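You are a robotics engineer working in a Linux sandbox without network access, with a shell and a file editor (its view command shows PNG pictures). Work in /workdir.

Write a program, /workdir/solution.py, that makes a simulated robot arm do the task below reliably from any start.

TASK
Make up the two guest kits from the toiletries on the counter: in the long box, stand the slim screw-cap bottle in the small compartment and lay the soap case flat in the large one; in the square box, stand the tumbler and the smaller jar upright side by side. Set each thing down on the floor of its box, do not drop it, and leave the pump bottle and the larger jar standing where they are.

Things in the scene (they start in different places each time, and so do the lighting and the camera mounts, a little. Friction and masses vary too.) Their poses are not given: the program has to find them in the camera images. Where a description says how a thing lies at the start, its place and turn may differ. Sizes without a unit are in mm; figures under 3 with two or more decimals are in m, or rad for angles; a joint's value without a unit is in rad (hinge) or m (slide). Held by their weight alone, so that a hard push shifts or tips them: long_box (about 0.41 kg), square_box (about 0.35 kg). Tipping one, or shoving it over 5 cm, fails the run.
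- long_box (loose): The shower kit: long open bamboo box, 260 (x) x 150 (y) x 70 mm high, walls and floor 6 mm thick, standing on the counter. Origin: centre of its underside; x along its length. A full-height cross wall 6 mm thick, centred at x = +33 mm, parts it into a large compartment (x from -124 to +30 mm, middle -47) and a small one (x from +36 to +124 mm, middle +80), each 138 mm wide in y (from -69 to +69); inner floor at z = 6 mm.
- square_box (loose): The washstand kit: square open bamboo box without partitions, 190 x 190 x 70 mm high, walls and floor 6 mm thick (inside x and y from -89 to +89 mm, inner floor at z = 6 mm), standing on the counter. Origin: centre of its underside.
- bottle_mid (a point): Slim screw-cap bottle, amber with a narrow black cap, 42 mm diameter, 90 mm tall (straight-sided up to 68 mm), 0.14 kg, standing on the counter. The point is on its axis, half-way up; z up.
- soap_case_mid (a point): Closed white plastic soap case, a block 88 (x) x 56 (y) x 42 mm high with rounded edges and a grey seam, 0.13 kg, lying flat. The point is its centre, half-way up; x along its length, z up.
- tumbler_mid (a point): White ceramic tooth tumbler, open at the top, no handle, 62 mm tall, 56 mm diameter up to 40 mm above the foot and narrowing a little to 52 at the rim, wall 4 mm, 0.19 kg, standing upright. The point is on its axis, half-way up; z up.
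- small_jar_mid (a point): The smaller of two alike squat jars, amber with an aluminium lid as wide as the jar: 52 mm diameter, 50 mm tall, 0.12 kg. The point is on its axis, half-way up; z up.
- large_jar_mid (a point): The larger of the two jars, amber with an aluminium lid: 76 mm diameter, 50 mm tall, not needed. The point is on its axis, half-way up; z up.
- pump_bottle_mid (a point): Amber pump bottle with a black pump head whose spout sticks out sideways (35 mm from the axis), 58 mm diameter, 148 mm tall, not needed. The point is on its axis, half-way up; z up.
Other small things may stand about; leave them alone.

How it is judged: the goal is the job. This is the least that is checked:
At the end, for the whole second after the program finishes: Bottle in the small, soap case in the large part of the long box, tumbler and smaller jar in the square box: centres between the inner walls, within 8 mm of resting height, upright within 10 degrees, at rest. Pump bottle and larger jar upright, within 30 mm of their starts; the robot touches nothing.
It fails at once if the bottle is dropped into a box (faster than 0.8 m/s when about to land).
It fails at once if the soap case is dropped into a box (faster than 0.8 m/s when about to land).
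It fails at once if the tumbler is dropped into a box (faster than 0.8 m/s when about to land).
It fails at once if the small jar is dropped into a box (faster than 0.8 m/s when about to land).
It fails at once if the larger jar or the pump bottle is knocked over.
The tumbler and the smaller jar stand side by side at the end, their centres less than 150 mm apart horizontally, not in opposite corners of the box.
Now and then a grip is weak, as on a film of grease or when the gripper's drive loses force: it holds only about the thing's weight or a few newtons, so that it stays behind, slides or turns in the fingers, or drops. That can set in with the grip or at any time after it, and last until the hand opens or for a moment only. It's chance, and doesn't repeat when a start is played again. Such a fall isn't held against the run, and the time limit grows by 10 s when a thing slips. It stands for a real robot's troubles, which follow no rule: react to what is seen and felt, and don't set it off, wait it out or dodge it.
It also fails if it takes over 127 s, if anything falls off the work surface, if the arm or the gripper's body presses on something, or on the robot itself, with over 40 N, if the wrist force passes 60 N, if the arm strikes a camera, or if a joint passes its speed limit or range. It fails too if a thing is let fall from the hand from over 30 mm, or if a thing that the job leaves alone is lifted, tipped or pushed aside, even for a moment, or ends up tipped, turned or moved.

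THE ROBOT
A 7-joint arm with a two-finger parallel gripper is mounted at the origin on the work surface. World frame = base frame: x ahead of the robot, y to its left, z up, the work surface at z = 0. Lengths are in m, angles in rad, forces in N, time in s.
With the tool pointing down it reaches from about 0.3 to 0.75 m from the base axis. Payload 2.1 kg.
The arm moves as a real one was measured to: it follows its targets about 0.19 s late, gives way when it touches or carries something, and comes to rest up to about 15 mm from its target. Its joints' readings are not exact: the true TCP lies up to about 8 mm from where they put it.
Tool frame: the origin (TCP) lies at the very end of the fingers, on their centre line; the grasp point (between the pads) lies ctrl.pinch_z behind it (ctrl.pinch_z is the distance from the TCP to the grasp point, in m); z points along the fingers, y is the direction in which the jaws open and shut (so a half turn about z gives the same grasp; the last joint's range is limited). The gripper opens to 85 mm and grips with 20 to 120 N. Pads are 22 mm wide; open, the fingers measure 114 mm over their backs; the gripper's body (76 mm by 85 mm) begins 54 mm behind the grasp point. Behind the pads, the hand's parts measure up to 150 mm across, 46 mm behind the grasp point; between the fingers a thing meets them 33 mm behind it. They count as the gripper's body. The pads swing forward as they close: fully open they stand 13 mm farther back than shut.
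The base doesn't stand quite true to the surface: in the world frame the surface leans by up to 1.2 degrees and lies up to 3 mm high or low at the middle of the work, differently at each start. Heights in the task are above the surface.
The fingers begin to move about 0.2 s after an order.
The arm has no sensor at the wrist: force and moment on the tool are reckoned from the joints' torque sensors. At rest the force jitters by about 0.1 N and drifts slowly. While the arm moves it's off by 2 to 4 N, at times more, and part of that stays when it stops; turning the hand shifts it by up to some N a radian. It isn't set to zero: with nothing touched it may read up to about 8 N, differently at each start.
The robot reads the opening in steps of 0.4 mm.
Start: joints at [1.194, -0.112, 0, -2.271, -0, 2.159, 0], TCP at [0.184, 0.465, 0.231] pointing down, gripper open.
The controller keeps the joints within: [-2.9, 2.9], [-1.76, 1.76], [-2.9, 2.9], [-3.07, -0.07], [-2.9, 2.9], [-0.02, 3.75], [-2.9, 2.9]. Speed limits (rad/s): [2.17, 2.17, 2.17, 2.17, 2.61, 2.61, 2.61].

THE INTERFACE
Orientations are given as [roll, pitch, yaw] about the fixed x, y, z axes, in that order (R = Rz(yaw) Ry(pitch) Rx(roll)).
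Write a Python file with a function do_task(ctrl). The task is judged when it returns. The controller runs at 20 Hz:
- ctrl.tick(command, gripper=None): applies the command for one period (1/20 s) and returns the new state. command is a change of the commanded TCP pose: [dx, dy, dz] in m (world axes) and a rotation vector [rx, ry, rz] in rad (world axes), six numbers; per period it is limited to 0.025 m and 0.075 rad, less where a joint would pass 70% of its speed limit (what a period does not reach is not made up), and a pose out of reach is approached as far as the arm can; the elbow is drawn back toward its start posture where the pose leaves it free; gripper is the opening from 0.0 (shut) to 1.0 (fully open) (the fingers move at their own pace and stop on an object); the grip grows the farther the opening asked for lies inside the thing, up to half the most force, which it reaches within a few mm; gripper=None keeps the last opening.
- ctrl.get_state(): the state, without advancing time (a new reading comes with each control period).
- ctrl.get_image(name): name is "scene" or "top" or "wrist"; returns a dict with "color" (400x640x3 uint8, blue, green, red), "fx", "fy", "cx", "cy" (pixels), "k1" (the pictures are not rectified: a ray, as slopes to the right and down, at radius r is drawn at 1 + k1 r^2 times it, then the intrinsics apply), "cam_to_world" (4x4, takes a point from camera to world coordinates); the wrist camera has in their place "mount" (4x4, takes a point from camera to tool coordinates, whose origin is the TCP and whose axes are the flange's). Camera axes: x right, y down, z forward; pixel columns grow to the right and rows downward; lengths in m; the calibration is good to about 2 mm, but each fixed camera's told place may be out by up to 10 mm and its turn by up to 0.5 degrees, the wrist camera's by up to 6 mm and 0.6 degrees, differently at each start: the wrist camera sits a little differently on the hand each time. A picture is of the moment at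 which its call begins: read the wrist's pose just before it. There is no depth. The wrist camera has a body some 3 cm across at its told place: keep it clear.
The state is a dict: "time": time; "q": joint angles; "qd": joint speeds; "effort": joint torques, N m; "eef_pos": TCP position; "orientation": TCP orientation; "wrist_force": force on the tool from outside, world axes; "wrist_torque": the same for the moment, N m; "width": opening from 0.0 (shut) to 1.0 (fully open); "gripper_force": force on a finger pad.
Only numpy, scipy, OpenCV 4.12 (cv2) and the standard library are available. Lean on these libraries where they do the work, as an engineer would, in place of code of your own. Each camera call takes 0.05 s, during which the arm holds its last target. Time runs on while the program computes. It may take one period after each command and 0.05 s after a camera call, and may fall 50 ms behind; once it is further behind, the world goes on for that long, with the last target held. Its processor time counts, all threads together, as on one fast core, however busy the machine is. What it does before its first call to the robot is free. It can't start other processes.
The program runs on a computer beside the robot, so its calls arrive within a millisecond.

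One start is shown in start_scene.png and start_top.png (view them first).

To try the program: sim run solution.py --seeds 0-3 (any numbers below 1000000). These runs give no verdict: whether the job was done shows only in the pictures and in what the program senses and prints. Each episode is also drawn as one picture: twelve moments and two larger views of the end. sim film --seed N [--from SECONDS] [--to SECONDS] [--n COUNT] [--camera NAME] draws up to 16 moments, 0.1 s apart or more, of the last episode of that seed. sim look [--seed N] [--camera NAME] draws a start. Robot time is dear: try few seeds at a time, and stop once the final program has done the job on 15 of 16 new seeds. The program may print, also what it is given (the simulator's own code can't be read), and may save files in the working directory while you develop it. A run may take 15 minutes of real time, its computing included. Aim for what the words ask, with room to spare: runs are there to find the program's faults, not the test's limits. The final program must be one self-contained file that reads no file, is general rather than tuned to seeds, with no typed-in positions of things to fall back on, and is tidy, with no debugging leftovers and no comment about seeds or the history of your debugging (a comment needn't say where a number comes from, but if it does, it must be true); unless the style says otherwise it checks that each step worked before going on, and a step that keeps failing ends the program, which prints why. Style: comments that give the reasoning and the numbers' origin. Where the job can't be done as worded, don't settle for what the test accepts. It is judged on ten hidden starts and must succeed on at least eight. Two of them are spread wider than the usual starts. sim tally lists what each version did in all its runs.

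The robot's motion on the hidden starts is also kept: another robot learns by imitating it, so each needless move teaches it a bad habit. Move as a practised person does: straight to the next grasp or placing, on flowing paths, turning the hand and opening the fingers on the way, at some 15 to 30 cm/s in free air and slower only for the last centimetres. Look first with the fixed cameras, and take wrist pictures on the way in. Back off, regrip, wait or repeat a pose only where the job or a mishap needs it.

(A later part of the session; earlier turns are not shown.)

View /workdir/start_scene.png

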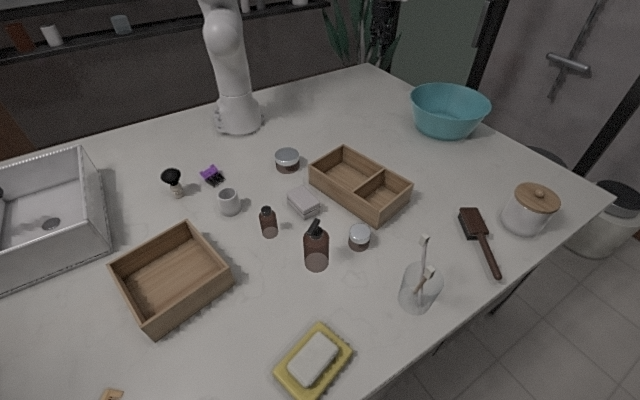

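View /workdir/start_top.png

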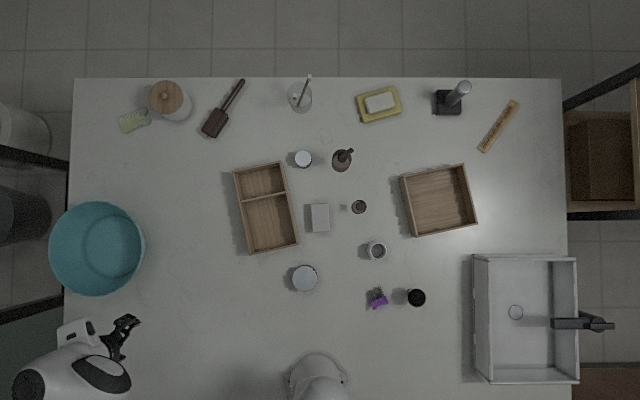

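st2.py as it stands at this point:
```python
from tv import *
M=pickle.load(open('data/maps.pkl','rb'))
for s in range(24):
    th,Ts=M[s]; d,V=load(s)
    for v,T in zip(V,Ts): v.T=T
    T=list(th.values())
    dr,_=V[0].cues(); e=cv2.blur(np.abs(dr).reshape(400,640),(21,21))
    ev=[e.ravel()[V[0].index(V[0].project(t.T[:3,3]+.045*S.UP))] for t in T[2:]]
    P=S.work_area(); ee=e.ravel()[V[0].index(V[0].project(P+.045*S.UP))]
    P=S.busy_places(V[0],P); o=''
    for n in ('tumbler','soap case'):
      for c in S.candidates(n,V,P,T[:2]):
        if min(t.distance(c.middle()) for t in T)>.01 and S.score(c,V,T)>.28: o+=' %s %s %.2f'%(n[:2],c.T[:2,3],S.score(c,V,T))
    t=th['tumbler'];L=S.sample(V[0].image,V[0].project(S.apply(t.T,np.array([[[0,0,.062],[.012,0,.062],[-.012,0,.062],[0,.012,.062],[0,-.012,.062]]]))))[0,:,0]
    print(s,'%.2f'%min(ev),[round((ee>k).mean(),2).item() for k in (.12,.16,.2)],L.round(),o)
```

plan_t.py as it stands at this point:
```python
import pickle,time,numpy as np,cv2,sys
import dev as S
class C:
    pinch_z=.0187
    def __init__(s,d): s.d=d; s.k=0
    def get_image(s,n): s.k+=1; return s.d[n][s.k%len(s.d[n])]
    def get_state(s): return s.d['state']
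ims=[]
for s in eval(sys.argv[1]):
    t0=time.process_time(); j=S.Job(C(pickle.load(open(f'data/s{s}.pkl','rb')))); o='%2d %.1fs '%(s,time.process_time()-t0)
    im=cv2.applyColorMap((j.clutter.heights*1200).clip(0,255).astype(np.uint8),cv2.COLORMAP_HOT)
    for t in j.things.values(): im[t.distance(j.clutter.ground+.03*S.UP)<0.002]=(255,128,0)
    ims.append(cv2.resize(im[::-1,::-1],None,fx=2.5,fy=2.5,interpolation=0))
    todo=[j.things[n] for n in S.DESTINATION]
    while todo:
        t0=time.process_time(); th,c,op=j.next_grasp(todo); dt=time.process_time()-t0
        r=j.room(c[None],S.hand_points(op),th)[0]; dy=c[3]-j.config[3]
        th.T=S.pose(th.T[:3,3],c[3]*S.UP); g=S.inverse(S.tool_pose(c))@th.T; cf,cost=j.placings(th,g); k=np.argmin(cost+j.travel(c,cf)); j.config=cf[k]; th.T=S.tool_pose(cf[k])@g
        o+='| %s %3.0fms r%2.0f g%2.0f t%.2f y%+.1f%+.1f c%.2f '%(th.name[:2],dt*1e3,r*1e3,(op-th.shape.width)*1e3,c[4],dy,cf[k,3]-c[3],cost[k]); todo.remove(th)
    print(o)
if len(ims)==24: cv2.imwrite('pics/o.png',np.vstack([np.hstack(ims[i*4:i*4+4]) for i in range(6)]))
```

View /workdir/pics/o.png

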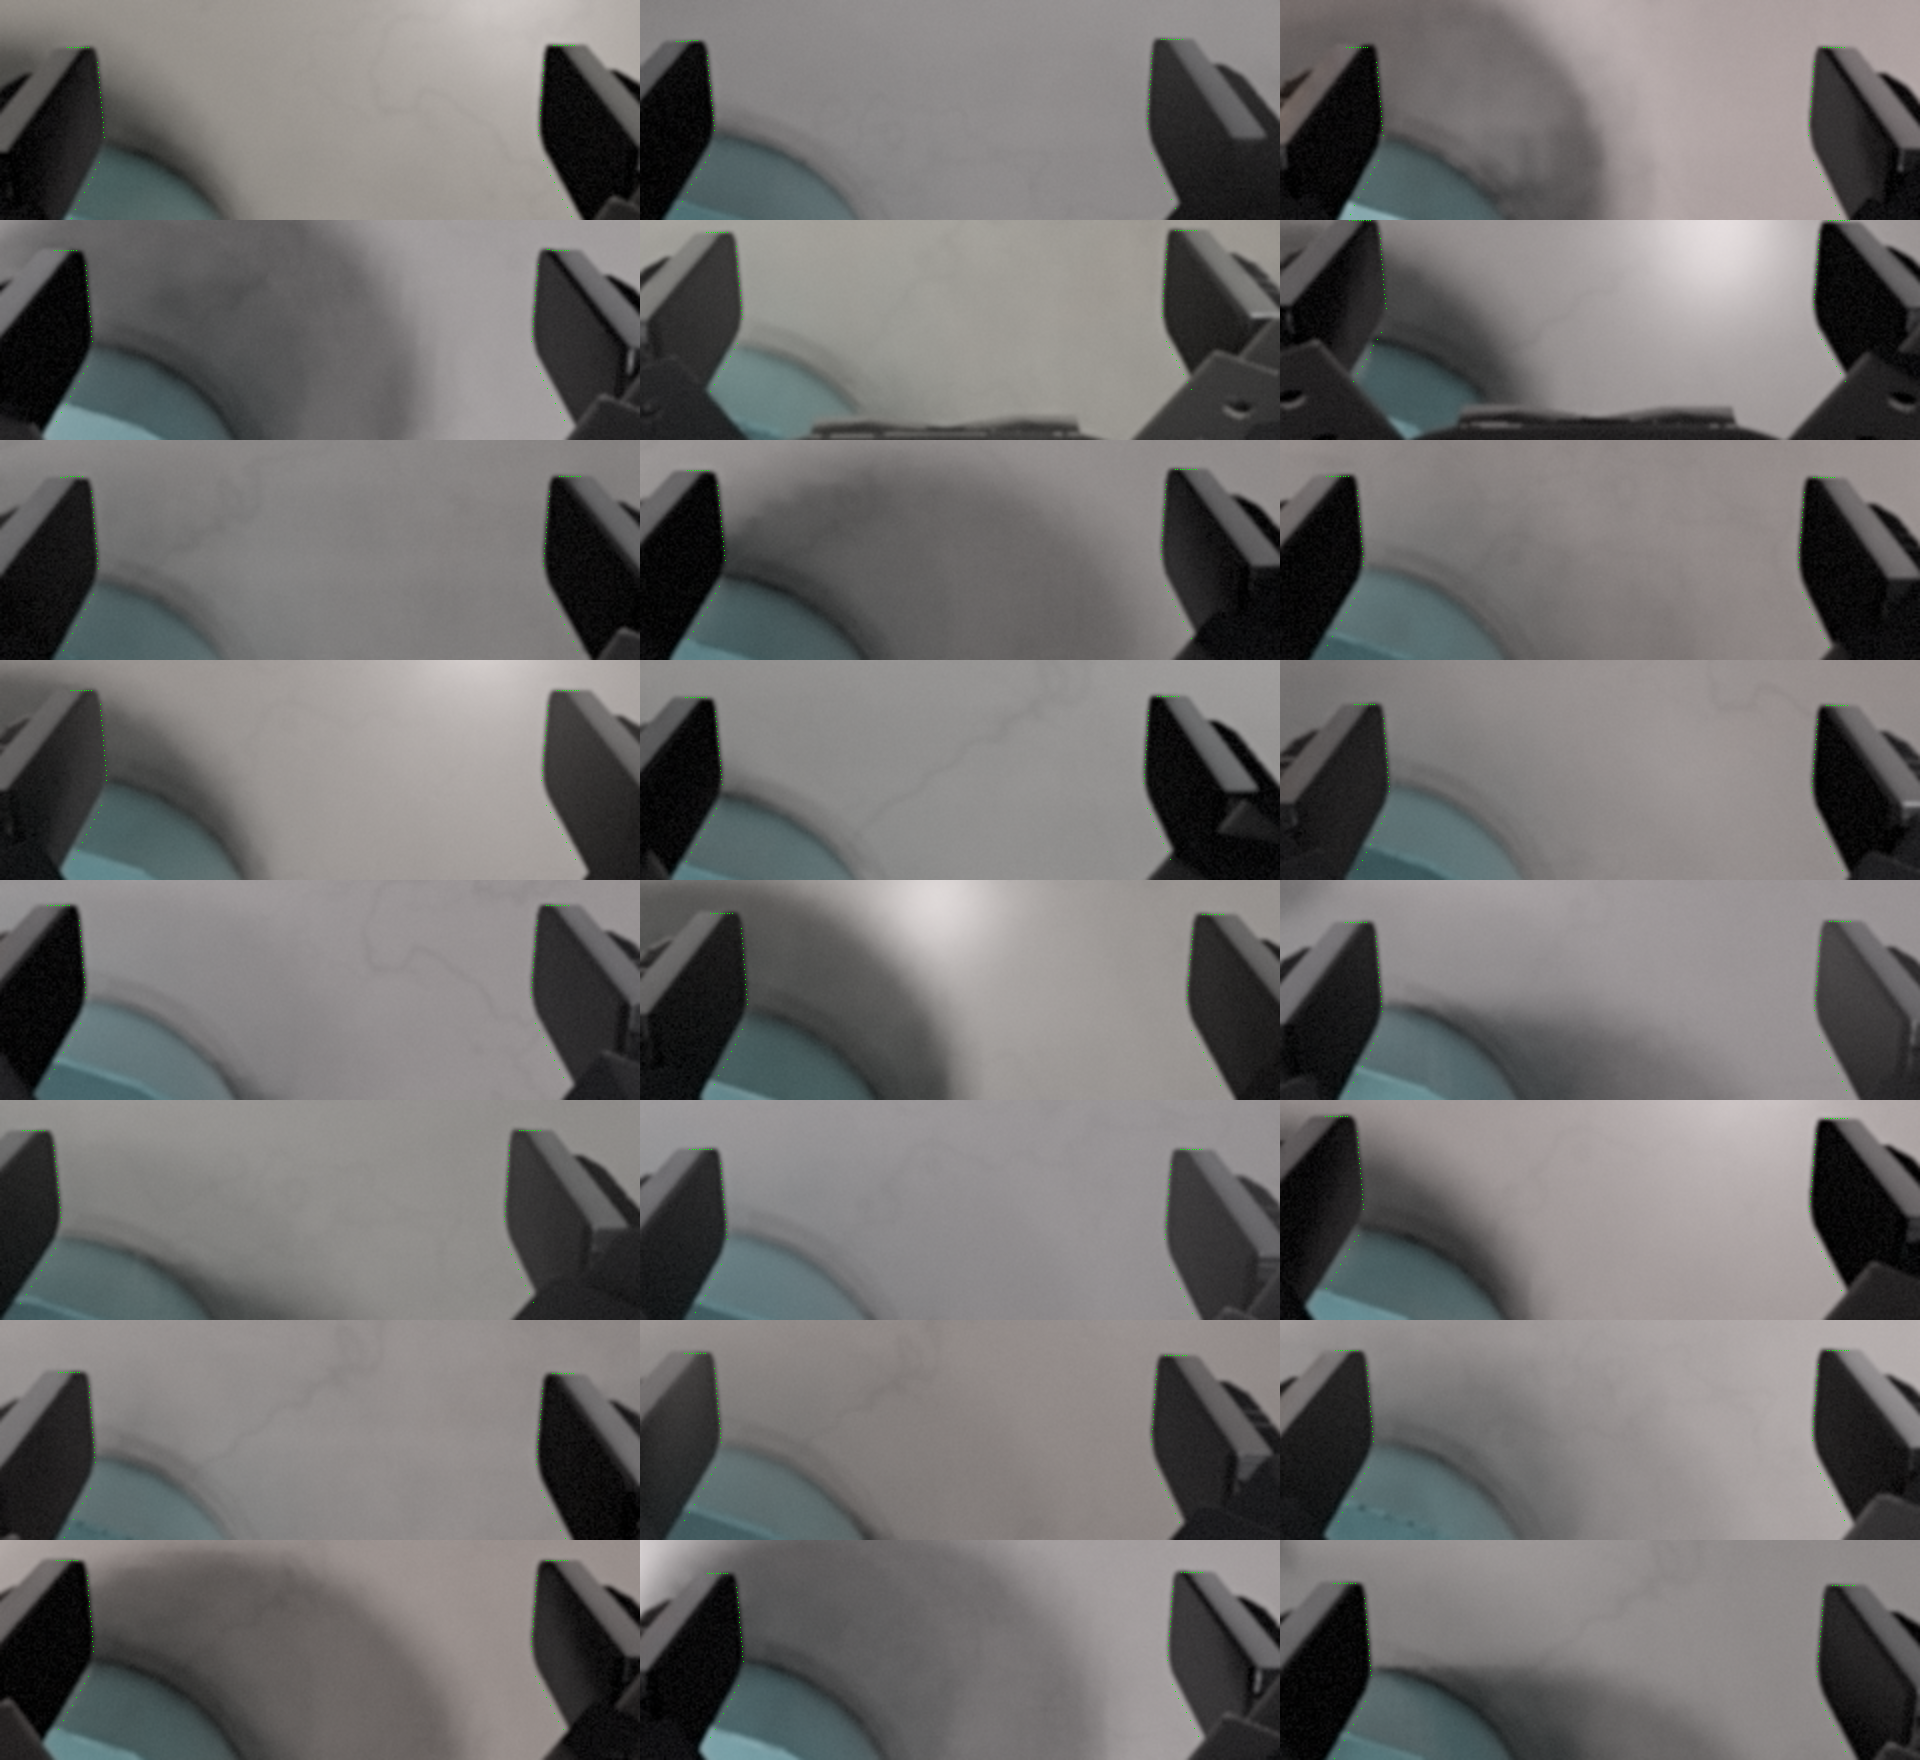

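```bash
cd /workdir; sed -i 's/    while todo:/    while todo and s!=21:/' plan_t.py; OMP_NUM_THREADS=1 python3 plan_t.py "range(24)" | tail -3; python3 - <<'E'
import pickle,numpy as np,dev as S
M=pickle.load(open('data/maps.pkl','rb'))
for s in (21,15,19,2,10):
  th=M[s][0]; print(s,[(k,(S.apply(S.inverse(th['soap case'].T),t.T[:3,3])*1e3)[:2]) for k,t in th.items() if k in('pump bottle','large jar')])
E
```

View /workdir/pics/o.png

```text
21 2.8s 
22 3.2s | tu  92ms r49 g22 t0.00 y+0.0+0.2 c0.02 | sm 117ms r14 g22 t-0.25 y-0.9-1.5 c0.00 | bo  58ms r14 g22 t-0.25 y+0.2+0.4 c0.00 | so  26ms r 7 g14 t0.00 y+0.1-1.3 c0.05 
23 2.6s | tu  21ms r63 g22 t0.00 y-0.1-0.1 c0.02 | bo  14ms r22 g22 t0.00 y-0.3-0.6 c0.00 | so  10ms r48 g22 t0.00 y+0.6+0.6 c0.05 | sm   7ms r47 g22 t0.00 y-0.3-0.1 c0.01 
21 [('pump bottle', array([ 5.79, 90.1 ])), ('large jar', array([117.91, 272.34]))]
15 [('large jar', array([214.16, -70.49])), ('pump bottle', array([ 98.9 , -54.93]))]
19 [('large jar', array([-187.08,   82.81])), ('pump bottle', array([-21.87,  96.13]))]
2 [('pump bottle', array([-106.12,   23.14])), ('large jar', array([  1.12, 126.85]))]
10 [('pump bottle', array([ 17.08, -97.38])), ('large jar', array([111.18, 200.07]))]
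```

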